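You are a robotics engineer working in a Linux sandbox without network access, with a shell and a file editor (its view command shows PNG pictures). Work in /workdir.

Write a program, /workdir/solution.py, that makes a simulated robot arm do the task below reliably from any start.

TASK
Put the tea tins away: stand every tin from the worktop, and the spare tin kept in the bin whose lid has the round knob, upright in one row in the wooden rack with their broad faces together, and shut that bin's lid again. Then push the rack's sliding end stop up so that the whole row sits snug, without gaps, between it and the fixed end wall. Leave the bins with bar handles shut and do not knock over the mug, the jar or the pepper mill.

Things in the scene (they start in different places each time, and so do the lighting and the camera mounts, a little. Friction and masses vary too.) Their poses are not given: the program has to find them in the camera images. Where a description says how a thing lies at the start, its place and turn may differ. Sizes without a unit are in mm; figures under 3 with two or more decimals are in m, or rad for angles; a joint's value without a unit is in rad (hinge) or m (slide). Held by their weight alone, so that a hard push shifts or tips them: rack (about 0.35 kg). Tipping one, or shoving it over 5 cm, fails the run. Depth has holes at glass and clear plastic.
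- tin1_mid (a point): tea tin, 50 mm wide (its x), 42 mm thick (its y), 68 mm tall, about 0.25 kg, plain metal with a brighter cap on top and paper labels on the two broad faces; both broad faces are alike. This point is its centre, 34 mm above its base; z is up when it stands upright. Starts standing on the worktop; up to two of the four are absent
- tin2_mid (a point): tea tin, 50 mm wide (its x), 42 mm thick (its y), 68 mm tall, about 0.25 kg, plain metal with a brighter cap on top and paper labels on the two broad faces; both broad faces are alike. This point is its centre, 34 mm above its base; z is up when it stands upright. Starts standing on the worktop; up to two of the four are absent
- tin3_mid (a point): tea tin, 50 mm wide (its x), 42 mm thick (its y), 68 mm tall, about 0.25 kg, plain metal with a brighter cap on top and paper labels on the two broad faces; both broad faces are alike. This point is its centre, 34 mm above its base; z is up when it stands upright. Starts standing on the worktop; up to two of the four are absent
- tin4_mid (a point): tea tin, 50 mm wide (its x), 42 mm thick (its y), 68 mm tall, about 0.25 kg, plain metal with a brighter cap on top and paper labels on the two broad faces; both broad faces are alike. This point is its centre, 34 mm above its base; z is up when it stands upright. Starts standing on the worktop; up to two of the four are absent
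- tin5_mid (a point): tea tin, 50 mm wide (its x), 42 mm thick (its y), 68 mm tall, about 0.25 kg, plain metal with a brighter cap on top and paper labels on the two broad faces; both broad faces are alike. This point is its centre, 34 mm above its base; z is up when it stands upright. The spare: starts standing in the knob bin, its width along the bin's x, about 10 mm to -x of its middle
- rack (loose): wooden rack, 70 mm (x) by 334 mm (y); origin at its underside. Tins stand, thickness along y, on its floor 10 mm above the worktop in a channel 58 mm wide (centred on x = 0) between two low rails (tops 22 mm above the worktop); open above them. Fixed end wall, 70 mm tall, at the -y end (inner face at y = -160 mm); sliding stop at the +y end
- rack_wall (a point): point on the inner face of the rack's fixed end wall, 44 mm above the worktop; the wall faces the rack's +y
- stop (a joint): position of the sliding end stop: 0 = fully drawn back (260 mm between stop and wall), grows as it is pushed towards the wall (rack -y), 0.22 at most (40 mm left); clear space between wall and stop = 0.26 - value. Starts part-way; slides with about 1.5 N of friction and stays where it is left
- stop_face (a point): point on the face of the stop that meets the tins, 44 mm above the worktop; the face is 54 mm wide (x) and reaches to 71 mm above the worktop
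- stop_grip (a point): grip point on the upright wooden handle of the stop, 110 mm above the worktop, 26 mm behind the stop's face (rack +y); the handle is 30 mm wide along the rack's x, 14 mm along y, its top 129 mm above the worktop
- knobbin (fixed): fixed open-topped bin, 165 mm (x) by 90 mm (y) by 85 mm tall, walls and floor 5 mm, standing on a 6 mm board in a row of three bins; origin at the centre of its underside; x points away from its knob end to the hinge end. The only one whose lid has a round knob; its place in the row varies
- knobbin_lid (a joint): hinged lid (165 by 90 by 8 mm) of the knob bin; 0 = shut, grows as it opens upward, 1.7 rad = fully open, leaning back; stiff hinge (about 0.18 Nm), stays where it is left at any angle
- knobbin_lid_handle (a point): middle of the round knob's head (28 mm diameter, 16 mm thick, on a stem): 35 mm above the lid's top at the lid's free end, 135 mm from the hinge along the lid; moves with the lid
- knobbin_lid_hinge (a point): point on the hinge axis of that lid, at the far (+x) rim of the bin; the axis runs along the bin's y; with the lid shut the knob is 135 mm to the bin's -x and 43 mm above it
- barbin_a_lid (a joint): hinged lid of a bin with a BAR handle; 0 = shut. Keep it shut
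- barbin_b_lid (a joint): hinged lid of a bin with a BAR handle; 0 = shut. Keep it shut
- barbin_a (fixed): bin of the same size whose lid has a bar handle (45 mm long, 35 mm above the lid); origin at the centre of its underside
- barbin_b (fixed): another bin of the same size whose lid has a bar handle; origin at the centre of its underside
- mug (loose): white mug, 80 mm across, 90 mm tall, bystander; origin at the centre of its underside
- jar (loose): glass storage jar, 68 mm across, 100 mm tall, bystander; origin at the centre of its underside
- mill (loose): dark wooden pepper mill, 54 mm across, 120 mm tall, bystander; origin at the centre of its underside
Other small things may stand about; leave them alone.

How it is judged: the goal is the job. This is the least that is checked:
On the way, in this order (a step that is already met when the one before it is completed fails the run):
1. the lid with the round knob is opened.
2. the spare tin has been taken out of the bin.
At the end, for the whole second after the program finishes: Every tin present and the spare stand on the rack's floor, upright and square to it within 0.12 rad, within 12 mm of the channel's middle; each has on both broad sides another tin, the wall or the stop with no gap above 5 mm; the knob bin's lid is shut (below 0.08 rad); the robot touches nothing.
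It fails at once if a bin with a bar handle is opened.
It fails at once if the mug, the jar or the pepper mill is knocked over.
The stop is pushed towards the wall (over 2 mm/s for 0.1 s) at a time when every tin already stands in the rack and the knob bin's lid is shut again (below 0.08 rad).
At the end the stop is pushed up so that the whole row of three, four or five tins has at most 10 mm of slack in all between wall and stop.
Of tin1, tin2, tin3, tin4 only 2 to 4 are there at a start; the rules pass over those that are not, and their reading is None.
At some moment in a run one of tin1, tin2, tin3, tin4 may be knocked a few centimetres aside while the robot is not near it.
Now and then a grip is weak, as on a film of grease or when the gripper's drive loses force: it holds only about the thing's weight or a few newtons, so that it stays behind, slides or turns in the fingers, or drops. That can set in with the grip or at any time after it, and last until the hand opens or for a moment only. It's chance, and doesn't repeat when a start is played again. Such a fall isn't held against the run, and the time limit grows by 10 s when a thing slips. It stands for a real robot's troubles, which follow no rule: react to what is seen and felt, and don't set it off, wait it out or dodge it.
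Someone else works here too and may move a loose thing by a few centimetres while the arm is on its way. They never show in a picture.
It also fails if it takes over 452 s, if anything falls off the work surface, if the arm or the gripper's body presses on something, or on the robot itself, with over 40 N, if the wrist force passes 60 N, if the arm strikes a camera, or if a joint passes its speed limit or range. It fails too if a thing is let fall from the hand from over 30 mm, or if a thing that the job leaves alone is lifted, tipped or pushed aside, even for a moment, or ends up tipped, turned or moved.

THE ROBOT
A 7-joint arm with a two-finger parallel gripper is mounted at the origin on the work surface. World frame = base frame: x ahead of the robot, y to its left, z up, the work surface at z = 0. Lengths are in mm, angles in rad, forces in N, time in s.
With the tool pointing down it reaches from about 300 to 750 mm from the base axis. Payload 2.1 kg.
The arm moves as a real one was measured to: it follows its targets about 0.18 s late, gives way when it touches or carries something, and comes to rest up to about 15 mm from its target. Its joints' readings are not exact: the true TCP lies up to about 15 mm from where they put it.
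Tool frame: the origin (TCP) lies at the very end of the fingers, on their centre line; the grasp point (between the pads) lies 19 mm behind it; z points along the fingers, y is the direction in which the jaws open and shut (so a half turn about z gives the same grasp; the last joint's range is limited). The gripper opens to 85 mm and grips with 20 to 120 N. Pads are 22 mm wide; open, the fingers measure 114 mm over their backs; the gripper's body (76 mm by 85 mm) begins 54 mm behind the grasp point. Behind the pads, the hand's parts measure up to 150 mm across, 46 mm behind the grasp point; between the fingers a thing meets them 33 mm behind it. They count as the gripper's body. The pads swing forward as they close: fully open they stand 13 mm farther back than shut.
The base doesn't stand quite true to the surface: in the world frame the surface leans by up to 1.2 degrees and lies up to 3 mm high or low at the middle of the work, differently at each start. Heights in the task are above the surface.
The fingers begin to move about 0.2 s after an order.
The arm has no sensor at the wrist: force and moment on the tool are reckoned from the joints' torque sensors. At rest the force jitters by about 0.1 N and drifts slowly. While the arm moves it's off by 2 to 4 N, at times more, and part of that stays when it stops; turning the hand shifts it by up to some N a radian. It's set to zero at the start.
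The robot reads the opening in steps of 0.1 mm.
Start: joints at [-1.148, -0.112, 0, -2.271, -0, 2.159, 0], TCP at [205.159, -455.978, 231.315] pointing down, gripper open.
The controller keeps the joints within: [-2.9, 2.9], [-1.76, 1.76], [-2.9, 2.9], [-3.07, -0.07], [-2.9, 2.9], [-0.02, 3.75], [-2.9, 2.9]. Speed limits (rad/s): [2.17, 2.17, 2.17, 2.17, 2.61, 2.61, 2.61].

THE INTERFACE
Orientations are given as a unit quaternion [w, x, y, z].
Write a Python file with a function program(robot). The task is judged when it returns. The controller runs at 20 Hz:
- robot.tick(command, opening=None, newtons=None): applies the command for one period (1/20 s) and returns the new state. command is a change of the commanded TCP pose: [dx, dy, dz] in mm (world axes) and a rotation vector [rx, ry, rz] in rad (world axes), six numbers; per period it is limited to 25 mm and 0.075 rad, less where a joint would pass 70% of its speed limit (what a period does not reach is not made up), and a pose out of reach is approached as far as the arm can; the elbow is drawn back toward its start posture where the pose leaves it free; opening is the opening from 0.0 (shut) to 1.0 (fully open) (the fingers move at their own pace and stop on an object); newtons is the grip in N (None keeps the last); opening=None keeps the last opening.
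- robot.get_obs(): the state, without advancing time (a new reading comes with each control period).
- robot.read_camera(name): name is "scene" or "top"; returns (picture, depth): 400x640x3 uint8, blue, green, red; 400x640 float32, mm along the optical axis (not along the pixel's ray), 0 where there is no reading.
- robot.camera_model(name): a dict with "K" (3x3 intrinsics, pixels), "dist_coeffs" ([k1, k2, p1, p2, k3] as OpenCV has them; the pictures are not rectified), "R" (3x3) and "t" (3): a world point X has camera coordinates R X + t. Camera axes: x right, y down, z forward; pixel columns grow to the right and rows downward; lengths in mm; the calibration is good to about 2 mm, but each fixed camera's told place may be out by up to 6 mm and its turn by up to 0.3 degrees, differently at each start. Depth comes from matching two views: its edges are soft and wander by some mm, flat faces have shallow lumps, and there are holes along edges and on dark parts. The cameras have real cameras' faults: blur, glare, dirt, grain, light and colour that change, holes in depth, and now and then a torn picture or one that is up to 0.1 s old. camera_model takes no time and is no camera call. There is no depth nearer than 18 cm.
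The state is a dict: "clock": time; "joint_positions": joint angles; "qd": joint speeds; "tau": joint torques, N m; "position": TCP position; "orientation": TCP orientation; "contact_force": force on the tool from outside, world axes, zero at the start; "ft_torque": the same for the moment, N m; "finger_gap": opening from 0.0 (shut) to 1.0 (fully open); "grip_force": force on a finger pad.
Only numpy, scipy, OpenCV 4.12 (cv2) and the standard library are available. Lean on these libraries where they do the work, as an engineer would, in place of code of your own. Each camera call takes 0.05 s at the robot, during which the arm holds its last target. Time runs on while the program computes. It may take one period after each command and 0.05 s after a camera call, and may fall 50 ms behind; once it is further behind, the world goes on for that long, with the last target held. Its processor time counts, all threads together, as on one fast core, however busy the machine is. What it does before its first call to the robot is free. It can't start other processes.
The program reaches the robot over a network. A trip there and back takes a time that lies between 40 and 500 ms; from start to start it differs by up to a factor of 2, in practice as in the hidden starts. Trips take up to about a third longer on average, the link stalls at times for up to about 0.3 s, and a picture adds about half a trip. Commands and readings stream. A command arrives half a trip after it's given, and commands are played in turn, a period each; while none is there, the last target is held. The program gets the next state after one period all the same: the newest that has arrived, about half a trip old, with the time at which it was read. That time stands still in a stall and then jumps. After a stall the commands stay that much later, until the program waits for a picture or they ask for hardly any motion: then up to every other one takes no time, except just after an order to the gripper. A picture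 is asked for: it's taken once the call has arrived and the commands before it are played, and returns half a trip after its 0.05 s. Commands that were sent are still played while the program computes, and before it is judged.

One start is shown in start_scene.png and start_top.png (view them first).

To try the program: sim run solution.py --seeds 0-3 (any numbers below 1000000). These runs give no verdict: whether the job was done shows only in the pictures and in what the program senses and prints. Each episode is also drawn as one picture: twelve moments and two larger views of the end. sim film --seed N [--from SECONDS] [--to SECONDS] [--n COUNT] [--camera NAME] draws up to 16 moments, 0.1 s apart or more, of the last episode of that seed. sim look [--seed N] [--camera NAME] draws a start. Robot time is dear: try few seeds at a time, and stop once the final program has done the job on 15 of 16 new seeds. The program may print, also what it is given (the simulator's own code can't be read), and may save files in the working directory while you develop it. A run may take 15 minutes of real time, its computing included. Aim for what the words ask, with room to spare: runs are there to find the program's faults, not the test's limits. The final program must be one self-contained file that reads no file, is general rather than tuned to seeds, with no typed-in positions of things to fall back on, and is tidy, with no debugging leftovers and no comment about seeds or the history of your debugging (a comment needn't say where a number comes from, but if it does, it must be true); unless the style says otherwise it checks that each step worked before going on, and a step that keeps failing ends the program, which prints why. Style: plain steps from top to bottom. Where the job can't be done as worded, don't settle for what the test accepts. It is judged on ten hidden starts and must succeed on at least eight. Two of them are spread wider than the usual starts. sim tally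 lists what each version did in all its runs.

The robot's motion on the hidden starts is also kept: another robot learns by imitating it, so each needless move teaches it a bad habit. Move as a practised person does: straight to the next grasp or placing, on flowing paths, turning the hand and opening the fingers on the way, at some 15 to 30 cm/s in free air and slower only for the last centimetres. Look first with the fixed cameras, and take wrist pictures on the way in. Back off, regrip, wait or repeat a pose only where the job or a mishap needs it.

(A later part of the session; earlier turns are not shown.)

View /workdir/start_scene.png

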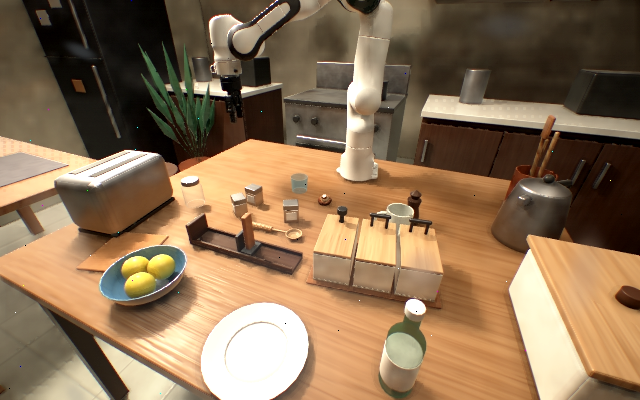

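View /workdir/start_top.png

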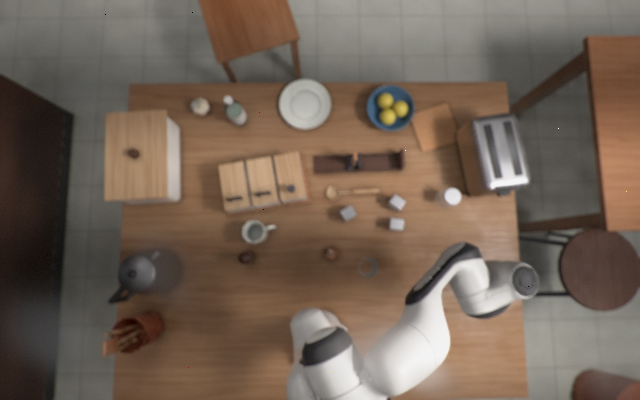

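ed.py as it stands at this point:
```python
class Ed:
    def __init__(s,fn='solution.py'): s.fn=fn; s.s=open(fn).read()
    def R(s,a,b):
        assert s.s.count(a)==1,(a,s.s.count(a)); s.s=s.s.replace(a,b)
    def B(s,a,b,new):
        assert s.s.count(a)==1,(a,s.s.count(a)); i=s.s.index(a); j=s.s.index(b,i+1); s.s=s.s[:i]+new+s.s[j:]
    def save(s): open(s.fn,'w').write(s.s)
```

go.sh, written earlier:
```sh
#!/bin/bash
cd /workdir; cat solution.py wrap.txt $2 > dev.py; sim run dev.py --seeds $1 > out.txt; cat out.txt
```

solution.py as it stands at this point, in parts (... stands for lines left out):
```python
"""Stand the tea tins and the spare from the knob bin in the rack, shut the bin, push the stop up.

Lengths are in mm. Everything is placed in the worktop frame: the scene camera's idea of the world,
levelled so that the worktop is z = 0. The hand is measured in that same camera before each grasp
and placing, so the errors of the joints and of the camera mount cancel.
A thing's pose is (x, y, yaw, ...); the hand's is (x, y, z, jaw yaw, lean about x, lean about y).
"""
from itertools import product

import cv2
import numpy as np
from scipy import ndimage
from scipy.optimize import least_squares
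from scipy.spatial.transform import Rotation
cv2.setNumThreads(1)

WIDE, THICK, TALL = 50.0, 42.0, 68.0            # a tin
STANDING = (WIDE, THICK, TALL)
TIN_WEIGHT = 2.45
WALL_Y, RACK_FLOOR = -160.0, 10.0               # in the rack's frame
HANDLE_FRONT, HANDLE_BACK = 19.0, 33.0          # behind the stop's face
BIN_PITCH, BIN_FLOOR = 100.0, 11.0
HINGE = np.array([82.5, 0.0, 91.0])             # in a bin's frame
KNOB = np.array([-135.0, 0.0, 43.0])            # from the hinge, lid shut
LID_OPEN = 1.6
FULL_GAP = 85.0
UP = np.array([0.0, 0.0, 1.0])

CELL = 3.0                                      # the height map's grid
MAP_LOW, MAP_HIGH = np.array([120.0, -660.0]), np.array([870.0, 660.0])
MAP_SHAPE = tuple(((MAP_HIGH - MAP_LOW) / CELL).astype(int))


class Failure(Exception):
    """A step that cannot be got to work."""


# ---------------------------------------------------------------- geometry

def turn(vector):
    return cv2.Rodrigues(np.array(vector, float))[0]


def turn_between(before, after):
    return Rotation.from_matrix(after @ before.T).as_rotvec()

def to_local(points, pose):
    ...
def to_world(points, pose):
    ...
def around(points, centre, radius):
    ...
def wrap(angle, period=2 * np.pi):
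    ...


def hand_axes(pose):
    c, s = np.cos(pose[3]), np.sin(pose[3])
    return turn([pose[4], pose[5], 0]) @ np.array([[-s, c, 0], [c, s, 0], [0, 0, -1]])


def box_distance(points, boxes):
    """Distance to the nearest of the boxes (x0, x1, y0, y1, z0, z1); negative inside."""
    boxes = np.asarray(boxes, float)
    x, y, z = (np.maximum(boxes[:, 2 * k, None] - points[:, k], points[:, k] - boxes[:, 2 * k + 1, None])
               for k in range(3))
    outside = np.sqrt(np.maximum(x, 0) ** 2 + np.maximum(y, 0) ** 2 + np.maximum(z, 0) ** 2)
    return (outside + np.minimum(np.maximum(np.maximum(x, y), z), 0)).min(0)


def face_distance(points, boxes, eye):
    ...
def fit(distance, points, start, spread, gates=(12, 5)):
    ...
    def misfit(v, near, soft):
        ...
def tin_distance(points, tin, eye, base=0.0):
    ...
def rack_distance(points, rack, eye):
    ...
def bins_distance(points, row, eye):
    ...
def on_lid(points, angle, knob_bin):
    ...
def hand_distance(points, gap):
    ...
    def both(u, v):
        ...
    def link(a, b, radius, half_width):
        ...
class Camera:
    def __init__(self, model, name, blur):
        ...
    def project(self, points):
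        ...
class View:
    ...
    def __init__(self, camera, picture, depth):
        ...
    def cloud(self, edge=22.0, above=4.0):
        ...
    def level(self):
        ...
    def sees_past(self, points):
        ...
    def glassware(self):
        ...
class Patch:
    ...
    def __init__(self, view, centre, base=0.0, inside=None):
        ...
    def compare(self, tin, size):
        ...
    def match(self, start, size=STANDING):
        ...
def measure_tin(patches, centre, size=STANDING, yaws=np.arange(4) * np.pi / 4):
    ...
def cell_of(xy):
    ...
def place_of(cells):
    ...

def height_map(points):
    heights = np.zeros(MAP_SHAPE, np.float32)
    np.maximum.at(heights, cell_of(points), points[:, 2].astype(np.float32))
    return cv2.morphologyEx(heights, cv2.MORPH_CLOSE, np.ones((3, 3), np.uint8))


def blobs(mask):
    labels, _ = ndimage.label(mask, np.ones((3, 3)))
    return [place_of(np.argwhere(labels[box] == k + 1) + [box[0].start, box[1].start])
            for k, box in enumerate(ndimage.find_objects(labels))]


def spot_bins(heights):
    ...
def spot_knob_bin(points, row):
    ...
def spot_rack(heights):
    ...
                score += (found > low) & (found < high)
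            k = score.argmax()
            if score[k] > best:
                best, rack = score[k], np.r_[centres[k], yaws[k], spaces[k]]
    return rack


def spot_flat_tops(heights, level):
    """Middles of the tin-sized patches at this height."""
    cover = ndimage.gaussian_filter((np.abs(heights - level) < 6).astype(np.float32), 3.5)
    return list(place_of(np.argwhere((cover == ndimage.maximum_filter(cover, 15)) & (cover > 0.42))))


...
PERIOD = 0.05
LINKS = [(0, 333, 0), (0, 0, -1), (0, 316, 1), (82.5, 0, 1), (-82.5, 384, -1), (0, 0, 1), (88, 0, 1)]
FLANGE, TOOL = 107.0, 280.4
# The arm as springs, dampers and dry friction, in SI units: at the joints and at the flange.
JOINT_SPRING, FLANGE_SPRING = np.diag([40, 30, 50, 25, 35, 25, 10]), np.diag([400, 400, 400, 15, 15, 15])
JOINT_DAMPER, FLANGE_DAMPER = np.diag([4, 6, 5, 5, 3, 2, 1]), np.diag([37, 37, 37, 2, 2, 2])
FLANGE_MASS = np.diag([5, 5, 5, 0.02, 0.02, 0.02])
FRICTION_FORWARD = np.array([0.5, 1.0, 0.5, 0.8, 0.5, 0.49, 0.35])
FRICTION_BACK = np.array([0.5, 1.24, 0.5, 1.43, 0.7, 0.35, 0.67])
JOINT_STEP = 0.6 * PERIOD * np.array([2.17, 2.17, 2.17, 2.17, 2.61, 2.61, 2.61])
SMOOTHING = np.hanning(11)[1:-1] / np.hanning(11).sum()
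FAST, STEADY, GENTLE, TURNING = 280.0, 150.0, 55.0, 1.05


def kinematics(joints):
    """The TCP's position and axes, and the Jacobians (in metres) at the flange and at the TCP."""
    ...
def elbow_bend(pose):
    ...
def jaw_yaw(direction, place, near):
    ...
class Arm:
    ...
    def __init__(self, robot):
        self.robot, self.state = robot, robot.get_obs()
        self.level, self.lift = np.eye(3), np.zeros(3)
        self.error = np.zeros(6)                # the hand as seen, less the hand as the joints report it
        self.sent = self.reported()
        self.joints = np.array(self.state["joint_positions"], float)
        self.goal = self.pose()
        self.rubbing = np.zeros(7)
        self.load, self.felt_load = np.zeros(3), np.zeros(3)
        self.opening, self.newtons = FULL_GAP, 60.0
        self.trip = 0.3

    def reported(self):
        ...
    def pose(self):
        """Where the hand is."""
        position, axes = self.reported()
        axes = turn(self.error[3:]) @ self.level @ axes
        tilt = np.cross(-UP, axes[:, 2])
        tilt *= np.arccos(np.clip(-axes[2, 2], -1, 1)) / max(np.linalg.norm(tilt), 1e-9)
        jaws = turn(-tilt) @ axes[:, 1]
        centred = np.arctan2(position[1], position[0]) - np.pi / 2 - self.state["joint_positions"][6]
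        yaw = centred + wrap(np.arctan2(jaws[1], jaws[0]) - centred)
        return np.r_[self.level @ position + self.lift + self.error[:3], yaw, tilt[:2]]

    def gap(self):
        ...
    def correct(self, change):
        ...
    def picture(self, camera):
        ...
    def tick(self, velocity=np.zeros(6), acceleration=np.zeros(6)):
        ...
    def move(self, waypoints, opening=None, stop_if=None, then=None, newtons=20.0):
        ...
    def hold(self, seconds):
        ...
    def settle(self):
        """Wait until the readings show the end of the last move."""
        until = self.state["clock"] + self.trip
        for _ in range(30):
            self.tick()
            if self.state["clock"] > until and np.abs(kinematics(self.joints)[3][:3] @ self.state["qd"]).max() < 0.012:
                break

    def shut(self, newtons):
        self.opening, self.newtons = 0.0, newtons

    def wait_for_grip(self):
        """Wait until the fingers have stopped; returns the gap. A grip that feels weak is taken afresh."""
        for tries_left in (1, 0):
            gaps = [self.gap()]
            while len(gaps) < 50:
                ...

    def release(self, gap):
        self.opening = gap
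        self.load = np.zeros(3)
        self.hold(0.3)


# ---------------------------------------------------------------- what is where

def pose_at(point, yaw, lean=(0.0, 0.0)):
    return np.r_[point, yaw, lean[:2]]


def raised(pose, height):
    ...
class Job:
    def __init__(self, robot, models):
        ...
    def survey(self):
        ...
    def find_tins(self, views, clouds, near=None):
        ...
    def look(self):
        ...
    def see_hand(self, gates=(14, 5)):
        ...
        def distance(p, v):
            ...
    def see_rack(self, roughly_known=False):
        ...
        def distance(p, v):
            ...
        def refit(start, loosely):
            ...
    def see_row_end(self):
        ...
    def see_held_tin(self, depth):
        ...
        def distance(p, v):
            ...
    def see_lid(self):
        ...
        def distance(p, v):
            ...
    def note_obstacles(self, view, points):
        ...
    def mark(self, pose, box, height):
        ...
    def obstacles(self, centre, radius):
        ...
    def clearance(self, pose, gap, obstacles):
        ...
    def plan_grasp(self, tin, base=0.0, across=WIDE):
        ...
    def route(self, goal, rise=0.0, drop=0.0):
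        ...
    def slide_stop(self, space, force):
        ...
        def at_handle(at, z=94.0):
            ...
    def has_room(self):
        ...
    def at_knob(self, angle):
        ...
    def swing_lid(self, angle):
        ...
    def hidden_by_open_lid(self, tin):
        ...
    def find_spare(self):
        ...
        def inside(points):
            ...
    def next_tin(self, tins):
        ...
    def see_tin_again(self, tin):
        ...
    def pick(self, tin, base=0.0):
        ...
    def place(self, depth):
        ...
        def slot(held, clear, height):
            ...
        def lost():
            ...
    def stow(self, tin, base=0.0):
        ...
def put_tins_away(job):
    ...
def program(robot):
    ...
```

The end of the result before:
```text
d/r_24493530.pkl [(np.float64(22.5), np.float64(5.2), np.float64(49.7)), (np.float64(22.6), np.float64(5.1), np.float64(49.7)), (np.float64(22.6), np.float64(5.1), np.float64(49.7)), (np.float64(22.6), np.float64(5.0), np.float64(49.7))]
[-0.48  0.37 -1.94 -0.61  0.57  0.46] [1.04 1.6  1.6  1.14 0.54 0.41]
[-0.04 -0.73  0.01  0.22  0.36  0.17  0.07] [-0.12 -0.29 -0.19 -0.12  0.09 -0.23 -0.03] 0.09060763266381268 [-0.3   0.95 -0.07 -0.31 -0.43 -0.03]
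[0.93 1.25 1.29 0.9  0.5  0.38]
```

```bash
cd /workdir; python3 - <<'E'
from ed import Ed
e=Ed()
e.s=e.s[:e.s.index("# ---------------------------------------------------------------- what is where")]
e.R("from itertools import product","from collections import namedtuple\nfrom itertools import product")
e.R('''    """A step that cannot be got to work."""
''','''    """A step that cannot be got to work."""


class TinLost(Exception):
    """A tin has left the hand, or the place where it stood; the argument is where."""
''')
e.R("def box_distance(",'''def hand_pose(point, axes, near_yaw):
    """The inverse of hand_axes, with the yaw taken within half a turn of `near_yaw`."""
    lean = np.cross(-UP, axes[:, 2])
    lean *= np.arccos(np.clip(-axes[2, 2], -1, 1)) / max(np.linalg.norm(lean), 1e-9)
    jaws = turn(-lean) @ axes[:, 1]
    return pose_at(point, near_yaw + wrap(np.arctan2(jaws[1], jaws[0]) - near_yaw), lean)


def pose_at(point, yaw, lean=(0.0, 0.0)):
    return np.r_[point, yaw, lean[:2]]


def raised(pose, height):
    return pose + [0, 0, height, 0, 0, 0]


def backed(pose, distance):
    return np.r_[pose[:3] - distance * hand_axes(pose)[:, 2], pose[3:]]


def apart(a, b):
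    return np.hypot(a[0] - b[0], a[1] - b[1])


def box_distance(''')
e.B("        axes = turn(self.error[3:]) @ self.level @ axes\n","    def gap",'''        rough_yaw = np.arctan2(position[1], position[0]) - np.pi / 2 - self.state["joint_positions"][6]
        return hand_pose(self.level @ position + self.lift + self.error[:3], turn(self.error[3:]) @ self.level @ axes, rough_yaw)

''')
e.R("def blobs(mask):",'''def mark(heights, pose, box, height):
    """Set a height map over a rectangle (x0, x1, y0, y1) of a thing's frame."""
    corners = to_world([(box[i], box[j], 0) for i, j in ((0, 2), (0, 3), (1, 3), (1, 2))], pose)
    cv2.fillConvexPoly(heights, np.transpose(cell_of(corners))[:, ::-1].astype(np.int32), float(height))


def blobs(mask):''')
e.R('''def spot_flat_tops(''','''def spot_stray(points):
    """Middle and axes (width, thickness, height) of the tin, in any attitude, that these points lie on; or None."""
    box = [(-WIDE / 2, WIDE / 2, -THICK / 2, THICK / 2, -TALL / 2, TALL / 2)]
    top = np.percentile(points[:, 2], 90)
    middle = points[points[:, 2] > top - 15, :2].mean(0)
    best, stray = 7.0, None
    for upward, yaw in product(range(3), np.arange(4) * np.pi / 4):
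        start = turn(yaw * UP) @ np.roll(np.eye(3), 2 - upward, axis=0)

        def distance(p, v):
            return box_distance((p - v[:3]) @ turn(v[3:]) @ start, box)

        v = fit(distance, points, (*middle, top - STANDING[upward] / 2, 0, 0, 0), (8, 8, 8, 0.2, 0.2, 0.4), (25, 8))
        axes = turn(v[3:]) @ start
        sunk = max(np.abs(axes[2]) @ STANDING / 2 - v[2] - 2, 0)
        cost = (np.minimum(np.abs(distance(points, v)), 5) ** 2).mean() + sunk
        if cost < best:
            best, stray = cost, (v[:3], axes)
    return stray


def spot_flat_tops(''')
e.R("""        self.load, self.felt_load = np.zeros(3), np.zeros(3)""","""        self.load, self.eased_load = np.zeros(3), np.zeros(3)   # the force that the hand is to exert""")
e.s=e.s.replace("felt_load","eased_load")
e.R("""    def shut(self, newtons):
        self.opening, self.newtons = 0.0, newtons
""","""    def exert(self, force):
        self.load = np.array(force, float)

    def shut(self, newtons):
        self.opening, self.newtons = 0.0, newtons
""")
e.R("""        self.load = np.zeros(3)
        self.hold(0.3)
""","""        self.exert(np.zeros(3))
        self.hold(0.3)

    def can_reach(self, poses):
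        \"\"\"Whether the joints can follow these poses, one after the other, with some room to their limits.\"\"\"
        joints, start = self.joints.copy(), self.goal
        for end in poses:
            for pose in np.linspace(start, end, 14):
                joints[2] *= 0.9
                position, axes, _, tool = kinematics(joints)
                joints += np.linalg.pinv(tool) @ np.r_[(pose[:3] - position) / 1000, turn_between(axes, hand_axes(pose))]
                if np.any(joints < JOINT_LOW + 0.2) or np.any(joints > JOINT_HIGH - 0.2) or elbow_bend(pose) < 0.3:
                    return False
            start = end
        return True
""")
e.R("JOINT_STEP =","JOINT_LOW = np.array([-2.9, -1.76, -2.9, -3.07, -2.9, -0.02, -2.9])\nJOINT_HIGH = np.array([2.9, 1.76, 2.9, -0.07, 2.9, 3.75, 2.9])\nJOINT_STEP =")
e.s+='''# ---------------------------------------------------------------- the job

Grasp = namedtuple("Grasp", "room pose gap depth across")


def loose_tin(pose, base=0.0, lean=(0.0, 0.0)):
    """A tin still to be stowed: (x, y, yaw, height of its base, lean about x, lean about y)."""
    return np.r_[pose[:3], base, lean[:2]]


class Job:
    def __init__(self, robot):
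        self.scene = Camera(robot.camera_model("scene"), "scene", blur=0.5)
        self.top = Camera(robot.camera_model("top"), "top", blur=0.8)
        self.arm = Arm(robot)
        self.view = self.points = None          # the latest scene picture
        self.heights = self.fixtures = None     # height maps: of everything now, and of what is not to be handled
        self.rack = self.knob_bin = None
        self.lid = 0.0
        self.tins, self.total = [], 0           # the loose tins; the number there are in all
        self.stowed, self.row = 0, 0.0          # the tins in the rack; how far from the wall they reach
        self.holding = False
        self.setbacks = 0

    def setback(self, what):
        self.setbacks += 1
        print("Setback:", what)
        if self.setbacks > 9:
            raise Failure(f"too many setbacks, the last being that {what}")

    # ------------------------------------------------------------ looking

    def survey(self):
        """Find the worktop, the bins, the rack and the tins with both cameras; returns what is missing, if anything."""
        arm = self.arm
        scene, top = arm.picture(self.scene), arm.picture(self.top)
        R, t = scene.level()
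        arm.level, arm.lift = R @ arm.level, R @ arm.lift + t
        arm.goal = arm.pose()
        top.level()
        self.view, self.points = scene, scene.cloud()
        outline = spot_bins(height_map(top.cloud(edge=100)))
        if outline is None:
            return "the bins"
        bins = fit(lambda p, v: bins_distance(p, v, self.scene.eye), around(self.points, outline, 190), outline,
                   (10, 10, 0.03), (25, 10, 5))
        self.top.eye[:2] += bins[:2] - outline[:2]
        from_above = top.cloud(edge=100)
        self.knob_bin = spot_knob_bin(np.vstack([self.points, from_above]), bins)
        if self.knob_bin is None:
            return "a lid with a knob"
        self.rack = spot_rack(height_map(from_above))
        if not self.see_rack():
            return "the rack"
        self.see_hand((30, 12, 5))
        self.heights = np.zeros(MAP_SHAPE, np.float32)
        self.note_obstacles(top, top.cloud(edge=35))
        self.note_obstacles(scene, self.points)
        for x, y, radius, height in scene.glassware():
            row, column = cell_of(np.array([x, y]))
            if self.heights[row, column] < 30:
                cv2.circle(self.heights, (int(column), int(row)), int(radius / CELL), float(height), -1)
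        self.tins = self.find_new_tins([scene, top], [self.points, from_above])
        self.total = len(self.tins) + 1
        self.fixtures = self.heights.copy()
        mark(self.fixtures, self.rack, (-42, 42, -180, 168), 0)
        for tin in self.tins:
            mark(self.fixtures, tin, (-38, 38, -34, 34), 0)
        return None if self.tins else "any tin on the worktop"

    def find_new_tins(self, views, clouds, near=None):
        """The tins standing on the worktop that are not yet listed; all within reach, or those round `near`."""
        found = []

        def is_new(place):
            in_rack = np.all(np.abs(to_local([*place[:2], 0], self.rack)[:2]) < (45, 185))
            return np.hypot(*place[:2]) < 760 and not in_rack and all(apart(place, tin) > 30 for tin in self.tins + found)

        for points in clouds[::-1]:
            points = points[points[:, 2] < 160] if near is None else around(points[points[:, 2] < 85], near, 170)
            for centre in filter(is_new, spot_flat_tops(height_map(points), TALL)):
                tin = measure_tin([Patch(view, centre) for view in views], centre)
                if tin is not None and is_new(tin):
                    found.append(loose_tin(tin))
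        return found if near is None else sorted(found, key=lambda tin: apart(tin, near))

    def look(self):
        """Take a scene picture with the hand at rest; measure the hand and bring the height map up to date."""
        self.arm.hold(0.1)
        for _ in range(3):
            self.view = self.arm.picture(self.scene)
            self.points = self.view.cloud()
            if self.see_hand():
                self.note_obstacles(self.view, self.points)
                return
        raise Failure("the scene camera does not show the hand")

    def look_at_rack(self):
        """Look, and measure the rack and the row in it; False if a tin of the row is missing or askew."""
        for _ in range(3):
            self.look()
            if self.see_rack():
                return self.see_row()
        raise Failure("the scene camera does not show the rack")

    def see_hand(self, gates=(14, 5)):
        pose, gap = self.arm.pose(), self.arm.gap()
        axes = hand_axes(pose)
        points = (around(self.points, backed(pose, 110), 170) - pose[:3]) @ axes
        x, y, z = points.T
        wrist_button = (x + y > 15) & (z < -160)
        points = points[(np.hypot(x, y) < 95) & (z > -228) & (z < (8 if self.arm.opening else -42)) & ~wrist_button]

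        def distance(p, v):
            return hand_distance((p - v[:3]) @ turn(v[3:]), gap)

        change = fit(distance, points, np.zeros(6), (6, 6, 6, 0.012, 0.012, 0.007), gates)
        if (np.abs(distance(points, change)) < 3).sum() < 150:
            return False
        self.arm.correct(np.r_[axes @ change[:3], axes @ change[3:]])
        return True

    def see_rack(self):
        """Fit the rack where it was; if it is not there, search for it. The tins in it are left out of the fit."""
        def distance(p, v):
            return rack_distance(p, v, self.scene.eye)

        def refit(start):
            if start is None:
                return None
            points = around(self.points, start, 210)
            x, y, z = to_local(points, start).T
            tins = (np.abs(x) < 29) & (y > WALL_Y - 3) & (y < WALL_Y + min(self.row, start[3]) + 4) & (self.stowed > 0)
            points = points[(z < 135) & ~tins]
            rack = fit(distance, points, start, (5, 5, 0.03, 10), (20, 8, 4))
            x, y, z = to_local(points[np.abs(distance(points, rack)) < 3], rack).T
            handle, wall, rail = z > 80, (y < WALL_Y + 3) & (z > 28), (x > 31) & (z < 20)
            both_ends = min((rail & (y < -150)).sum(), (rail & (y > 142)).sum()) > 4
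            return rack if handle.sum() > 15 and rail.sum() > 120 and (both_ends or wall.sum() > 40) else None

        rack = refit(self.rack)
        if rack is None:
            rack = refit(spot_rack(height_map(self.points[self.points[:, 2] < 135])))
        if rack is not None:
            self.rack = np.r_[rack[:2], wrap(rack[2]), rack[3]]
        return rack is not None

    def see_row(self):
        """Measure how far the tins in the rack reach; False if that is too short for them, or one sticks up."""
        points = around(self.points, self.rack, 190)
        x, y, z = to_local(points, self.rack).T
        y, z = y - WALL_Y, z - RACK_FLOOR - TALL
        between = (np.abs(x) < 32) & (y > 3) & (y < self.rack[3] - 1)
        tops = np.sort(y[between & (np.abs(z) < 4)])
        self.row = 0.0
        if len(tops) > 25:
            start = np.r_[to_world([0, WALL_Y + tops[-5] + 2 - THICK / 2, 0], self.rack)[:2], self.rack[2]]
            last = points[between & (z > -52) & (z < 5) & (y > tops[-5] - THICK + 6)]
            tin = fit(lambda p, v: tin_distance(p, v, self.scene.eye, RACK_FLOOR), last, start, (4, 4, 0.03), (8, 4))
            self.row = min(to_local([*tin[:2], 0], self.rack)[1] + THICK / 2 - WALL_Y, self.rack[3])
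        sticking_up = between & (z > 6) & (z < 16) & (y < self.row - 5)
        return self.row > self.stowed * THICK - 15 and (self.holding or sticking_up.sum() < 25)

    def see_tin_again(self, tin):
        """Update a tin's pose from the latest picture, in case it has been moved."""
        pose, _, pixels, agreeing = Patch(self.view, tin).match(tin[:3])
        if pixels > 70 and agreeing > 0.75 and apart(pose, tin) < 8:
            tin[:3] = (tin[:3] + pose) / 2 if apart(pose, tin) < 3 else pose
            return
        self.unlist(tin)
        found = self.find_new_tins([self.view], [self.points], near=tin)
        if found:
            tin[:] = found[0]
        elif self.view.sees_past(to_world(list(product((-10, 10), (-8, 8), [TALL - 8])), tin)).any():
            raise TinLost(tin)
        self.tins.append(tin)

    def see_held_tin(self, depth):
        """Place of the held tin's middle in the tool frame, and its turn about the jaws' axis."""
        pose = self.arm.pose()
        axes = hand_axes(pose)
        points, eye = (around(self.points, pose, 80) - pose[:3]) @ axes, (self.scene.eye - pose[:3]) @ axes
        points = points[(np.abs(points[:, 1]) < 33) & (points[:, 2] > -48) & (points[:, 2] < TALL - depth + 12)]
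        points = points[hand_distance(points, self.arm.gap()) > 4]
        box = (-THICK / 2, THICK / 2, -WIDE / 2, WIDE / 2, -TALL / 2, TALL / 2)

        def distance(p, v):
            swing = turn([0, v[3], 0])
            return face_distance((p - v[:3]) @ swing, [box], (eye - v[:3]) @ swing)

        start = np.array([0, 0, TALL / 2 - depth, 0])
        held = fit(distance, points, start, (6, 1, 6, 0.06), (22, 9, 4))
        return held if (distance(points, held) < 3).sum() > 60 else start

    def see_lid(self):
        points = to_local(around(self.points, self.knob_bin, 150), self.knob_bin) - HINGE
        points = points[(np.abs(points[:, 1]) < 40) & (points[:, 2] > -5) & (np.linalg.norm(points, axis=1) > 50)][::2]

        def distance(p, v):
            return box_distance(p @ turn([0, v[0], 0]), [(-165, 0, -45, 45, 8, 8)])

        angle = max(np.arange(0, 1.75, 0.05), key=lambda a: (distance(points, [a]) < 4).sum())
        self.lid = max(fit(distance, points, [angle], [0.1], (6,))[0], 0.0)

    def see_spare(self, view):
        """The tin standing in the open bin, seen from above; or None."""
        def inside(points):
            return np.all(np.abs(to_local(points, self.knob_bin)[..., :2]) < (72, 35), axis=-1)

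        points = view.cloud(edge=45)
        points = points[inside(points) & (np.abs(points[:, 2] - BIN_FLOOR - TALL) < 6)]
        if len(points) < 40:
            return None
        centre = np.median(points, axis=0)
        spare = measure_tin([Patch(view, centre, BIN_FLOOR, inside)], centre, yaws=[self.knob_bin[2]])
        return None if spare is None else loose_tin(spare, BIN_FLOOR)

    # ------------------------------------------------------------ the height map and paths over it

    def note_obstacles(self, view, points):
        """Clear from the height map what the view shows to be gone, and add what it shows, the robot aside."""
        cells = np.argwhere(self.heights > 25)
        tops = self.heights[cells[:, 0], cells[:, 1]]
        gone = cells[view.sees_past(np.c_[place_of(cells), tops - 6])]
        self.heights[gone[:, 0], gone[:, 1]] = 0
        pose = self.arm.pose()
        points = points[points[:, 2] < 275]
        x, y, z = ((points - pose[:3]) @ hand_axes(pose)).T
        own = (np.hypot(x, y) < np.where(z < -200, 200, 100)) & (z < 8)
        if self.holding:
            own |= (np.hypot(x, y) < 55) & (z < 65)
        self.heights = np.maximum(self.heights, height_map(points[~own]))

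    def mark_rack(self, heights):
        face = WALL_Y + self.rack[3]
        for box, height in (((-35, 35, -170, 160), 22), ((-35, 35, -170, WALL_Y), 70), ((-27, 27, face, face + 10), 71),
                            ((-26, 26, WALL_Y, WALL_Y + self.row), RACK_FLOOR + TALL),
                            ((-16, 16, face + HANDLE_FRONT, face + HANDLE_BACK), 129)):
            mark(heights, self.rack, box, height)

    def mark_knob_bin(self, heights):
        tip, knob = (to_local(on_lid(p, self.lid, self.knob_bin), self.knob_bin) for p in ([-165, 0, 8], KNOB))
        for box, height in (((-85, 160, -50, 50), 0), ((-83, 83, -45, 45), 91), ((-75, 75, -38, 38), BIN_FLOOR),
                            ((tip[0] - 8, max(tip[0], 90), -45, 45), tip[2]),
                            ((knob[0] - 14, knob[0] + 14, -14, 14), max(knob[2] + 12, tip[2]))):
            mark(heights, self.knob_bin, box, height)

    def obstacles(self, centre, radius):
        cells = np.argwhere(self.heights > 12)
        return around(np.c_[place_of(cells), self.heights[cells[:, 0], cells[:, 1]]], centre, radius)

    def route(self, goal, drop=10.0):
        """Waypoints to `goal`: straight up, over everything on the way, and the last `drop` straight down."""
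        start = self.arm.goal
        length = apart(goal, start)
        shares = np.linspace(0, 1, int(length / 12) + 2)
        poses = start + shares[:, None] * (goal - start)
        x, y, z = self.obstacles((start + goal) / 2, length / 2 + 100)[::2].T
        away = np.hypot(poses[:, :1] - x, poses[:, 1:2] - y)
        below_tcp = np.select([away < 58, away < 80, away < 98], [42.0 if self.holding else 0.0, -45, -170], -1000)
        poses[:, 2] = np.maximum((z + below_tcp + 22).max(axis=1, initial=0), min(start[2], goal[2]))
        poses[0, 2] = max(poses[0, 2], start[2], 90)
        poses[-1, 2] = max(poses[-1, 2], goal[2] + drop)
        corners = [0]
        while corners[-1] < len(poses) - 1:     # the upper hull of the heights needed
            k = corners[-1]
            slopes = (poses[k + 1:, 2] - poses[k, 2]) / (shares[k + 1:] - shares[k])
            corners.append(len(poses) - 1 - np.argmax(slopes[::-1]))
        return [(poses[0], 0.75 * FAST)] + [(poses[k], FAST) for k in corners[1:]] + [(goal, STEADY)]

    def travel(self, waypoints, opening=None):
        """Move through free air; a held tin must stay in the hand."""
        if not self.carry(waypoints, opening=opening):
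            raise Failure("the arm ran into something")

    def carry(self, waypoints, **options):
        """Arm.move that breaks off if the held tin leaves the fingers."""
        dropped_at = []

        def dropped():
            if self.holding and self.arm.gap() < THICK - 5:
                dropped_at.append(self.arm.pose())
            return bool(dropped_at)

        done = self.arm.move(waypoints, stop_if=dropped, **options)
        if dropped():
            raise TinLost(dropped_at[0])
        return done

    def free_spots(self, room):
        """Empty places on the worktop, at least `room` from anything, nearest first."""
        taken = cv2.medianBlur(self.heights, 5) > 8
        space = ndimage.distance_transform_edt(~taken & (self.heights < 20)) * CELL
        spots = [spot for spot in place_of(np.argwhere(space[::8, ::8] > min(room, space.max())) * 8)
                 if 370 < np.hypot(*spot) < 600 and abs(spot[1]) < 0.8 * spot[0] and not self.hidden_by_open_lid(spot)]
        return sorted(spots, key=lambda spot: apart(spot, self.arm.goal))

    # ------------------------------------------------------------ the lid

    def at_knob(self, angle):
        """The hand on the knob, jaws along the hinge so that the knob turns between the pads."""
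        knob = on_lid(KNOB, angle, self.knob_bin)
        outward = np.clip((np.hypot(*knob[:2]) - 735) / TOOL, 0, 0.22)
        return backed(pose_at(knob, self.knob_bin[2] - np.pi / 2, turn(self.knob_bin[2] * UP) @ [0, -outward, 0]), -15)

    def swing_lid(self, angle):
        """Take the lid by its knob to `angle`."""
        arm = self.arm
        while True:
            self.travel(self.route(raised(self.at_knob(self.lid), 62)), opening=62.0)
            self.look()
            self.see_lid()
            grasp = self.at_knob(self.lid)
            self.mark_knob_bin(self.heights)
            way = [(raised(grasp, 45), STEADY)] if apart(grasp, arm.goal) < 20 else self.route(raised(grasp, 45), drop=0)
            held = (arm.move(way + [(raised(grasp, 12), STEADY), (grasp, GENTLE)], then=lambda: arm.shut(20), newtons=14)
                    and abs(arm.wait_for_grip() - 27.5) < 5)
            if held:
                angles = np.linspace(self.lid, angle if angle > 0 else -0.04, 24)[1:]
                arm.move([(self.at_knob(a), STEADY if a > 0.1 else 80.0) for a in angles], stop_if=lambda: arm.gap() < 20)
                arm.settle()
                held = arm.gap() > 20
            if held:
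                knob = to_local(backed(arm.pose(), 15)[:3], self.knob_bin) - HINGE
                self.lid = max(np.arctan2(knob[2], -knob[0]) - np.arctan2(KNOB[2], -KNOB[0]), 0.0)
                self.mark_knob_bin(self.heights)
            arm.release(62.0)
            if held and abs(self.lid - angle) < (0.1 if angle > 0 else 0.05):
                return
            self.setback("the lid did not follow the hand")
            if not held:
                arm.move([(raised(arm.goal, 65), STEADY)])
                self.look()
                self.see_lid()
                self.mark_knob_bin(self.heights)

    def hidden_by_open_lid(self, place):
        eye, end = to_local(self.scene.eye, self.knob_bin), to_local([*place[:2], TALL / 2], self.knob_bin)
        share = (HINGE[0] - end[0]) / (eye[0] - end[0])
        return 0 < share < 1 and abs(end[1] + share * (eye[1] - end[1])) < 85

    def find_spare(self):
        """Look into the open bin from above, and for any tin that the arm hid at the start."""
        for _ in range(3):
            view = self.arm.picture(self.top)
            spare = self.see_spare(view)
            if spare is not None:
                self.tins = self.find_new_tins([view], [view.cloud(edge=100)]) + [spare]
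                self.total = self.stowed + len(self.tins)
                return
            self.stand_aside(self.knob_bin)
        raise Failure("no tin is to be seen standing in the open bin")

    # ------------------------------------------------------------ the stop

    def at_handle(self, space, z=94.0):
        point = to_world([0, WALL_Y + space + (HANDLE_FRONT + HANDLE_BACK) / 2, z], self.rack)
        return pose_at(point, jaw_yaw(self.rack[2], self.rack, self.arm.goal[3]))

    def go_to_stop(self):
        self.travel(self.route(self.at_handle(self.rack[3], 152), drop=6), opening=58.0)
        if not self.look_at_rack():
            self.strike_from_row()

    def slide_stop(self, close_up, room=None):
        """From above the handle: push the row snug if `close_up`, then draw the stop back to leave `room` after it."""
        arm = self.arm
        handle = self.at_handle(self.rack[3])
        way = [(raised(handle, 50), STEADY), (raised(handle, 10), STEADY), (handle, GENTLE)]
        held = arm.move(way, then=lambda: arm.shut(70), newtons=14) and abs(arm.wait_for_grip() - 30) < 4
        press, snug = 22.0, self.stowed * THICK
        while held and close_up:
            # Tins drag on the light rack, so a long push is made in strokes, with a look at the rack between them.
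            space, before = max(snug, self.row - 32), self.rack
            held = self.stroke(space, 3 + 1.4 * self.stowed + self.setbacks, press)
            close_up = space > snug
            if held and close_up:
                self.look_at_rack()
                if apart(before, self.rack) > 8:
                    if press > 30:
                        self.let_go_of_stop()
                        raise Failure("the rack slides away when the stop is pushed")
                    press = 36.0
        if held and room:
            held = self.stroke(min(self.row + room, MOST_SPACE), 1.5, 10.0)
        self.let_go_of_stop()
        if not held:
            self.setback("the stop's handle got away")

    def stroke(self, space, force, press):
        """Slide the gripped stop to `space`, ending with `force`; pressing down keeps the rack from sliding too."""
        arm, way = self.arm, np.sign(space - self.rack[3])
        along = turn(self.rack[2] * UP) @ [0, way, 0]
        arm.exert(1.5 * along - press * UP)
        arm.hold(0.15)
        slow_from = space - way * min(10, abs(space - self.rack[3]))
        arm.move([(self.at_handle(slow_from), 110.0), (self.at_handle(space), 45.0)], stop_if=lambda: arm.gap() < 22,
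                 then=lambda: arm.exert(force * along - press * UP), newtons=press + 16)
        arm.hold(0.1 if way < 0 else 0)
        arm.settle()
        self.rack[3] = to_local(arm.pose()[:3], self.rack)[1] - WALL_Y - (HANDLE_FRONT + HANDLE_BACK) / 2
        self.row = min(self.row, self.rack[3])
        return arm.gap() > 22

    def let_go_of_stop(self):
        self.arm.exert(np.zeros(3))
        self.arm.hold(0.1)
        self.arm.release(58.0)
        self.mark_rack(self.heights)

    def has_room(self):
        return self.rack[3] - self.row > THICK + 13

    def make_room(self):
        """Draw the stop back for the tins to come; a row that has been knocked apart is first closed up if need be."""
        self.go_to_stop()
        to_come = self.total - self.stowed
        if not self.has_room():
            self.slide_stop(close_up=self.row + to_come * (THICK + 2) + 14 > MOST_SPACE, room=to_come * THICK + 36)

    def push_stop_up(self):
        """Push the row snug, if the lid is seen to be shut; True if it then is seen to be snug."""
        self.go_to_stop()
        self.see_lid()
        if self.lid > 0.05:
            self.setback("the lid is not shut")
            return False
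        self.slide_stop(close_up=True)
        self.arm.move([(raised(self.arm.goal, 62), STEADY)])
        if not self.look_at_rack():
            self.strike_from_row()
        slack = self.rack[3] - self.stowed * THICK
        if slack > 3.5:
            self.setback(f"the row has {slack:.0f} mm of slack")
        return slack <= 3.5

    # ------------------------------------------------------------ the tins

    def unlist(self, tin):
        self.tins = [other for other in self.tins if other is not tin]

    def clearance(self, pose, gap, obstacles):
        """Room round the open hand on its way in along its fingers to `pose`."""
        parts = [(11, gap / 2 + 13.5, 3), (20, gap / 2 + 13, 48), (13, gap / 2 + 32, 53), (20, 68, 85), (38, 38, 120),
                 (70, 70, 225)]
        boxes = [(-x, x, -y, y, -1000, -z) for x, y, z in parts] + [(-44, 75, -44, 88, -1000, -180)]
        return box_distance((obstacles - pose[:3]) @ hand_axes(pose), boxes).min(initial=50.0)

    def plan_grasp(self, tin):
        """The best grasp from above: across the width, and narrower, higher or off centre if things stand close."""
        obstacles = self.obstacles(tin, 135)
        x, y, z = np.abs(to_local(obstacles, tin)).T
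        obstacles = obstacles[(x > WIDE / 2 + 15) | (y > THICK / 2 + 15) | (z > tin[3] + TALL + 17)]
        top = list(product(np.linspace(-WIDE / 2, WIDE / 2, 6), np.linspace(-THICK / 2, THICK / 2, 5), [TALL]))
        obstacles = np.vstack([obstacles] + [to_world(top, other) for other in self.tins if other is not tin])
        best = -np.inf
        for across in (WIDE, THICK):
            yaw = jaw_yaw(tin[2] + (0 if across == WIDE else np.pi / 2), tin, self.rack[2] - np.pi)
            middle = pose_at([tin[0], tin[1], tin[3] + TALL / 2], yaw, tin[4:])
            for play, depth, aside in product((24, 18, 12), (34, 27, 21), (0, 6, -6)):
                pose = backed(middle, TALL / 2 - depth) + np.r_[aside * hand_axes(middle)[:, 0], 0, 0, 0]
                room = self.clearance(pose, across + play, obstacles)
                worth = min(room, 11) + min(room - 3, 0) + 0.25 * play + 0.2 * depth - 0.3 * abs(aside) - 9 * (across < WIDE)
                if worth > best:
                    best, grasp = worth, Grasp(room, pose, across + play, depth, across)
                if room >= 11 and across == WIDE and (play, aside) == (24, 0):
                    return grasp
        return grasp

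    def next_tin(self, tins):
        """The nearest of those that the hand has room to grasp across their width."""
        def worth(tin):
            grasp = self.plan_grasp(tin)
            return 100 * min(grasp.room, 8) - 1000 * (grasp.across < WIDE) - apart(tin, self.arm.goal)

        return max(tins, key=worth)

    def grip_tin(self, way, pose, clear):
        """Follow `way`, go in to `pose` from `clear` before it and shut the fingers; returns the gap, or 0 if stopped."""
        arm = self.arm
        way = way + [(backed(pose, clear), STEADY), (backed(pose, 12), STEADY), (pose, GENTLE)]
        return arm.wait_for_grip() if arm.move(way, then=lambda: arm.shut(60), newtons=14) else 0.0

    def take(self, place):
        self.holding = True
        self.arm.exert(TIN_WEIGHT * UP)
        cv2.circle(self.heights, tuple(int(i) for i in cell_of(place)[::-1]), int(37 / CELL), 0.0, -1)
        self.mark_rack(self.heights)
        self.mark_knob_bin(self.heights)

    def pick(self, tin):
        """Grip the tin; returns the grasp, or None if it is to be tried again."""
        arm, grasp = self.arm, self.plan_grasp(tin)
        self.travel(self.route(backed(grasp.pose, grasp.depth + 32)), opening=grasp.gap)
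        self.look()
        if not tin[3:].any():
            self.see_tin_again(tin)
            if self.see_rack() and self.see_row() and not self.has_room():
                self.setback("the rack has no room for the next tin")
                return None
        grasp = self.plan_grasp(tin)
        arm.opening = grasp.gap
        way = [] if apart(grasp.pose, arm.goal) < 25 else self.route(backed(grasp.pose, grasp.depth + 25), drop=0)
        gap = self.grip_tin(way, grasp.pose, grasp.depth + 16)
        if abs(gap - grasp.across) > 3.5:
            arm.release(grasp.gap)
            if abs(gap + grasp.across - WIDE - THICK) > 3.5:
                self.unlist(tin)
                raise TinLost(tin)
            tin[2] += np.pi / 2
            self.setback("a tin was gripped across its other side")
            return None
        self.unlist(tin)
        self.take(tin)
        return grasp

    def lower(self, way, pose):
        """Follow `way` and set the held tin down at `pose`; returns how far above that the hand has stopped."""
        self.carry(way + [(pose, GENTLE)], then=lambda: self.arm.exert(np.zeros(3)), newtons=14)
        self.arm.settle()
        if self.arm.gap() < THICK - 5:
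            raise TinLost(self.arm.pose())
        return self.arm.pose()[2] - pose[2]

    def let_go(self, gap):
        self.arm.release(gap)
        self.holding = False

    def place(self, depth):
        """Stand the held tin at the end of the row; False, with the tin still held, if the rack cannot take it."""
        def slot(clear, height):
            yaw = jaw_yaw(self.rack[2], self.rack, self.rack[2] - np.pi)
            pose = pose_at(np.zeros(3), yaw, -held[3] * np.array([np.cos(yaw), np.sin(yaw)]))
            middle = to_world([0, WALL_Y + self.row + THICK / 2 + clear, RACK_FLOOR + TALL / 2 + height], self.rack)
            return np.r_[middle - hand_axes(pose) @ held[:3], pose[3:]]

        held = np.array([0, 0, TALL / 2 - depth, 0])
        while True:
            self.travel(self.route(slot(6, TALL + 18)))
            if not self.look_at_rack() or not self.has_room():
                return False
            held = self.see_held_tin(depth)
            down = slot(-1, -3)
            way = self.route(slot(6, TALL + 14), drop=0) if apart(down, self.arm.goal) > 22 else [(slot(6, TALL + 8), STEADY)]
            if self.lower(way + [(slot(6, 32), STEADY), (slot(-1, 12), 80.0)], down) < 9.5:
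                break
            self.arm.exert(TIN_WEIGHT * UP)
            self.setback("a tin did not go down between the rails")
        obstacles = self.obstacles(down, 130)
        obstacles = obstacles[np.abs(to_local(obstacles, self.rack)[:, 0]) > 40]
        self.let_go(next((gap for gap in (70, 64) if self.clearance(down, gap, obstacles) > 5), 59))
        self.stowed, self.row = self.stowed + 1, self.row + THICK + 2
        self.mark_rack(self.heights)
        return True

    def set_aside(self, grasp):
        """Stand the held tin on a free spot of the worktop, to be picked up again."""
        spots = self.free_spots(70) or self.free_spots(50)
        if not spots:
            raise Failure("there is no free spot to set a tin down")
        yaw = jaw_yaw(self.rack[2] + (0 if grasp.across == WIDE else np.pi / 2), spots[0], self.arm.goal[3])
        down = pose_at([*spots[0], TALL - grasp.depth - 3], yaw)
        self.travel(self.route(raised(down, 45)))
        self.lower([(raised(down, 15), STEADY)], down)
        self.let_go(grasp.across + 20)
        self.tins.append(loose_tin([*spots[0], self.rack[2]]))
        mark(self.heights, self.tins[-1], (-25, 25, -21, 21), TALL)

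    def stow(self, tin):
        """One go at bringing a tin to the rack; one that does not get there is on the list of loose tins again."""
        if not self.has_room():
            self.make_room()
        grasp = self.pick(tin)
        if grasp and not (grasp.across == WIDE and self.place(grasp.depth)):
            self.set_aside(grasp)
            self.setback("a tin had to be set down on the way")
            if grasp.across == WIDE:
                self.make_room()

    # ------------------------------------------------------------ tins that have gone astray

    def attempt(self, step, *arguments):
        """Do a step; if a tin goes astray in it, find that tin and list it again."""
        while True:
            try:
                return step(*arguments)
            except TinLost as lost:
                self.let_go(74.0 if self.arm.opening == 0 else self.arm.opening)
                self.setback("a tin went astray")
                step, arguments = self.recover, lost.args

    def strike_from_row(self):
        """A tin of the row does not stand properly; the row counts up to it."""
        x, y, z = to_local(around(self.points, self.rack, 190), self.rack).T
        askew = y[(np.abs(x) < 32) & (z > RACK_FLOOR + TALL + 6) & (z < 100) & (y < WALL_Y + self.rack[3])]
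        if len(askew) >= 25:
            self.row = max(np.median(askew) - WALL_Y - THICK / 2, 0)
        self.stowed -= 1
        raise TinLost(to_world([0, WALL_Y + self.row + THICK / 2, 0], self.rack))

    def stand_aside(self, place):
        """Swing the arm away so that both cameras see this place."""
        bearing = np.arctan2(place[1], place[0])
        bearing += -0.85 if bearing > -0.15 else 0.85
        self.travel(self.route(pose_at([400 * np.cos(bearing), 400 * np.sin(bearing), 250], bearing - 2.4), drop=0))

    def recover(self, place):
        """Find the tin that went astray near `place`, and list it as stowed or as loose."""
        arm, row = self.arm, self.row
        arm.move([(raised(arm.goal, max(130 - arm.goal[2], 0)), STEADY)])
        over_rack = np.all(np.abs(to_local([*place[:2], 0], self.rack)[:2]) < (50, 170))
        if self.look_at_rack() and over_rack and self.row > row + THICK - 6:
            self.stowed += 1
            return
        self.row = row if over_rack else self.row
        found = self.find_new_tins([self.view], [self.points], near=place)
        if not found:
            self.stand_aside(place)
            self.look()
            top = arm.picture(self.top)
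            self.note_obstacles(top, top.cloud(edge=35))
            found = self.find_new_tins([self.view, top], [self.points, top.cloud(edge=100)])
            if not found and self.lid > 1 and apart(place, self.knob_bin) < 90:
                found = [spare for spare in [self.see_spare(top)] if spare is not None]
        if found:
            self.tins.append(found[0])
            return
        middle, axes = self.find_stray(place, np.vstack([self.points, top.cloud(edge=30)]))
        if abs(axes[2, 2]) > 0.75:
            upside = np.sign(axes[2, 2])
            pose = hand_pose(middle, np.c_[upside * axes[:, 1], axes[:, 0], -upside * axes[:, 2]], 0.0)
            self.tins.append(loose_tin([*middle[:2], pose[3]], middle[2] - TALL / 2, pose[4:]))
        else:
            self.stand_up(middle, axes)

    def find_stray(self, place, points):
        """Middle and axes of the tin among those points near `place` that stand out from what is known."""
        known = self.fixtures.copy()
        self.mark_rack(known)
        self.mark_knob_bin(known)
        for tin in self.tins:
            mark(known, tin, (-29, 29, -25, 25), tin[3] + TALL)
        points = around(points[points[:, 2] < 200], place, 230)
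        points = points[points[:, 2] > cv2.dilate(known, np.ones((5, 5), np.uint8))[cell_of(points)] + 12]
        parts = [blob for blob in blobs(height_map(points) > 0) if len(blob) > 90]
        for blob in sorted(parts, key=lambda blob: apart(blob.mean(0), place)):
            stray = spot_stray(around(points, blob.mean(0), 55))
            if stray:
                return stray
        raise Failure("a tin that went astray is not to be found")

    def cap_end(self, middle, axes):
        """The direction from a lying tin's middle to its cap."""
        return axes[:, 2]

    def stand_up(self, middle, axes):
        """Grip a lying tin slantwise and turn it upright; if there is no room for that, lay it where there is."""
        arm = self.arm
        across = int(np.argmin(np.abs(axes[2, :2])))
        size, cap = STANDING[across], self.cap_end(middle, axes)
        upper = axes[:, 1 - across] * np.sign(axes[2, 1 - across])
        obstacles = self.obstacles(middle, 330)
        obstacles = obstacles[np.any(np.abs((obstacles - middle) @ axes) > np.add(STANDING, 24) / 2, axis=1)]

        def grasps(direction, point):
            for jaws in (axes[:, across], -axes[:, across]):
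                pose = hand_pose(point, np.c_[np.cross(jaws, direction), jaws, direction], arm.goal[3])
                if arm.can_reach([raised(pose, 130), pose]):
                    yield pose

        def endings(grasp, tilt, height):
            for spot, side in product(self.free_spots(85)[:12:2], range(4)):
                yaw = grasp[3] + wrap(np.arctan2(spot[1], spot[0]) + side * np.pi / 2 - grasp[3])
                pose = pose_at([*spot, height], yaw, tilt * np.array([np.cos(yaw), np.sin(yaw)]))
                if ((tilt or side % 2 == 0) and self.clearance(pose, size + 24, self.obstacles(spot, 330)) > 15
                        and arm.can_reach([raised(grasp, 130), raised(pose, 130), pose])):
                    yield pose

        slantwise = ((grasp, down) for grasp in grasps(-(upper + cap) / np.sqrt(2), middle + 2 * cap - 2 * upper)
                     if self.clearance(grasp, size + 24, obstacles) > 5
                     for down in endings(grasp, np.pi / 4 * np.sign(cap @ hand_axes(grasp)[:, 0]), TALL / 2 - 1))
        flat = ((grasp, down) for grasp in grasps(-upper, middle) for down in endings(grasp, 0.0, STANDING[1 - across] / 2 - 3))
        grasp, down = next(slantwise, None) or next(flat, (None, None))
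        if grasp is None:
            raise Failure("a tin lies where the hand cannot get at it")
        self.travel(self.route(backed(grasp, 75), drop=70), opening=size + 26)
        self.look()
        if not THICK - 4 < self.grip_tin([], grasp, 50) < WIDE + 4:
            raise TinLost(middle)
        self.take(middle)
        self.travel([(raised(grasp, 120), STEADY)] + self.route(raised(down, 45), drop=85)[1:])
        self.lower([(raised(down, 15), STEADY)], down)
        self.let_go(size + 26)
        arm.move([(backed(down, 60), STEADY), (pose_at(raised(down, 130)[:3], down[3]), FAST)])
        raise TinLost(down)


def put_tins_away(job):
    # Look at the worktop.
    while missing := job.survey():
        job.setback(f"the cameras do not show {missing}")

    # Open the lid, after stowing any tin that it would hide from the scene camera.
    while len(job.tins) > 1 and (hidden := [tin for tin in job.tins if job.hidden_by_open_lid(tin)]):
        job.attempt(job.stow, job.next_tin(hidden))
    job.swing_lid(LID_OPEN)

    # Stow the tins from the worktop; the stop is drawn back when it is in the way.
    while job.tins:
        job.attempt(job.stow, job.next_tin(job.tins))

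    # Stow the spare, shut the lid and push the stop up; go over these again until all is seen to be in order.
    job.find_spare()
    while True:
        while job.tins:
            job.attempt(job.stow, job.next_tin(job.tins))
        if job.lid > 0.05:
            job.swing_lid(0.0)
        if job.attempt(job.push_stop_up):
            break
    print(f"Done: {job.stowed} tins stand in the rack with {job.rack[3] - job.stowed * THICK:.1f} mm of slack.")


def program(robot):
    try:
        put_tins_away(Job(robot))
    except Failure as reason:
        print("Stopped:", reason)
'''
e.R("BIN_PITCH, BIN","MOST_SPACE = 255.0                              # between wall and stop, just short of the stop's end\nBIN_PITCH, BIN")
e.save()
e=Ed('wrap.txt')
e.R("_wrap(Job, 'see_row_end', lambda s, *a: (s.row_end - WALL_Y, s.stowed * 42))","_wrap(Job, 'see_row', lambda s, *a: (s.row, s.stowed * 42))")
e.R("'find_spare', lambda s: ()","'find_spare', lambda s: (s.tins,)")
e.R("'set_down'","'set_aside', 'stroke', 'find_stray'");e.R(", np.array(getattr(s, 'counts', 0))",",");e.R("felt_load","eased_load")
e.save()
E
sed -i 's/j=Job(rb,\[rb.camera_model(n) for n in (.scene.,.top.)\])/j=Job(rb)/' c3.py; python3 c3.py | grep -A1 ^None | grep '\[(' ; ./go.sh 6,8,11,12 | grep -v drawn
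```

```text
     [(24, 74.0, 34), (50, 74.0, 34), (41, 74.0, 34), (50, 74.0, 34)]
     [(24, 74.0, 34), (26, 74.0, 34), (10, 74.0, 34), (21, 74.0, 34)]
     [(13, 74.0, 21), (50, 74.0, 34)]
     [(50, 74.0, 34), (28, 74.0, 34)]
     [(50, 74.0, 34), (22, 74.0, 34), (45, 74.0, 34)]
     [(50, 74.0, 34), (50, 74.0, 34), (21, 74.0, 34), (33, 74.0, 34)]
     [(27, 74.0, 34), (25, 74.0, 34), (12, 74.0, 34)]
     [(24, 74.0, 34), (46, 74.0, 34), (31, 74.0, 34)]
     [(39, 74.0, 34), (48, 74.0, 34), (32, 74.0, 34), (26, 74.0, 34)]
     [(17, 74.0, 34), (12, 68.0, 34), (37, 74.0, 34), (11, 62.0, 34)]
     [(32, 74.0, 34), (50, 74.0, 34), (24, 74.0, 34), (30, 74.0, 34)]
     [(38, 74.0, 34), (22, 74.0, 34)]
     [(20, 74.0, 34), (18, 74.0, 34), (22, 74.0, 34), (47, 74.0, 34)]
     [(26, 74.0, 34), (50, 74.0, 34), (41, 74.0, 34)]
     [(26, 74.0, 34), (48, 74.0, 34), (46, 74.0, 34), (27, 74.0, 34)]
     [(13, 74.0, 34), (43, 74.0, 34)]
     [(34, 74.0, 34), (13, 74.0, 34), (14, 74.0, 34)]
     [(50, 74.0, 34), (26, 74.0, 34)]
     [(30, 66.0, 34), (19, 74.0, 34), (18, 74.0, 34), (19, 74.0, 34)]
     [(41, 74.0, 34), (42, 74.0, 34)]
     [(44, 74.0, 34), (30, 74.0, 34), (28, 74.0, 34)]
     [(36, 74.0, 34), (34, 74.0, 34), (28, 74.0, 34), (13, 74.0, 34)]
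seed 6: ran (82.3 s, 1.92 s of it while the program computed)
  peaks (forces smoothed over 0.04 s; joint_speed as a share of its limit): {'wrist_N': 22.69, 'joint_speed': 0.5}; upsets: ['tin1 knocked at 30.3 s']
  printed:
    /workdir/d/r_25245075.pkl
    Done: 5 tins stand in the rack with 0.5 mm of slack.
seed 8: ran (75.59 s, 1.77 s of it while the program computed)
  peaks (forces smoothed over 0.04 s; joint_speed as a share of its limit): {'wrist_N': 36.15, 'joint_speed': 0.4}; upsets: ['tin1 was moved 16 mm at 18.7 s', 'tin4 knocked at 21.1 s']
  printed:
    /workdir/d/r_25244950.pkl
    Setback: the rack has no room for the next tin
    Setback: a tin went astray
    Stopped: a tin that went astray is not to be found
seed 11: ran (79.88 s, 1.76 s of it while the program computed)
  peaks (forces smoothed over 0.04 s; joint_speed as a share of its limit): {'wrist_N': 22.74, 'joint_speed': 0.51}; upsets: ['tin3 knocked at 39.4 s']
  printed:
    /workdir/d/r_25246308.pkl
    Done: 5 tins stand in the rack with 0.7 mm of slack.
seed 12: ran (76.95 s, 1.52 s of it while the program computed)
  peaks (forces smoothed over 0.04 s; joint_speed as a share of its limit): {'wrist_N': 22.9, 'joint_speed': 0.58}; upsets: ['tin2 knocked at 30.1 s']
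  printed:
    /workdir/d/r_25246292.pkl
    Done: 5 tins stand in the rack with 2.3 mm of slack.
4 run
```

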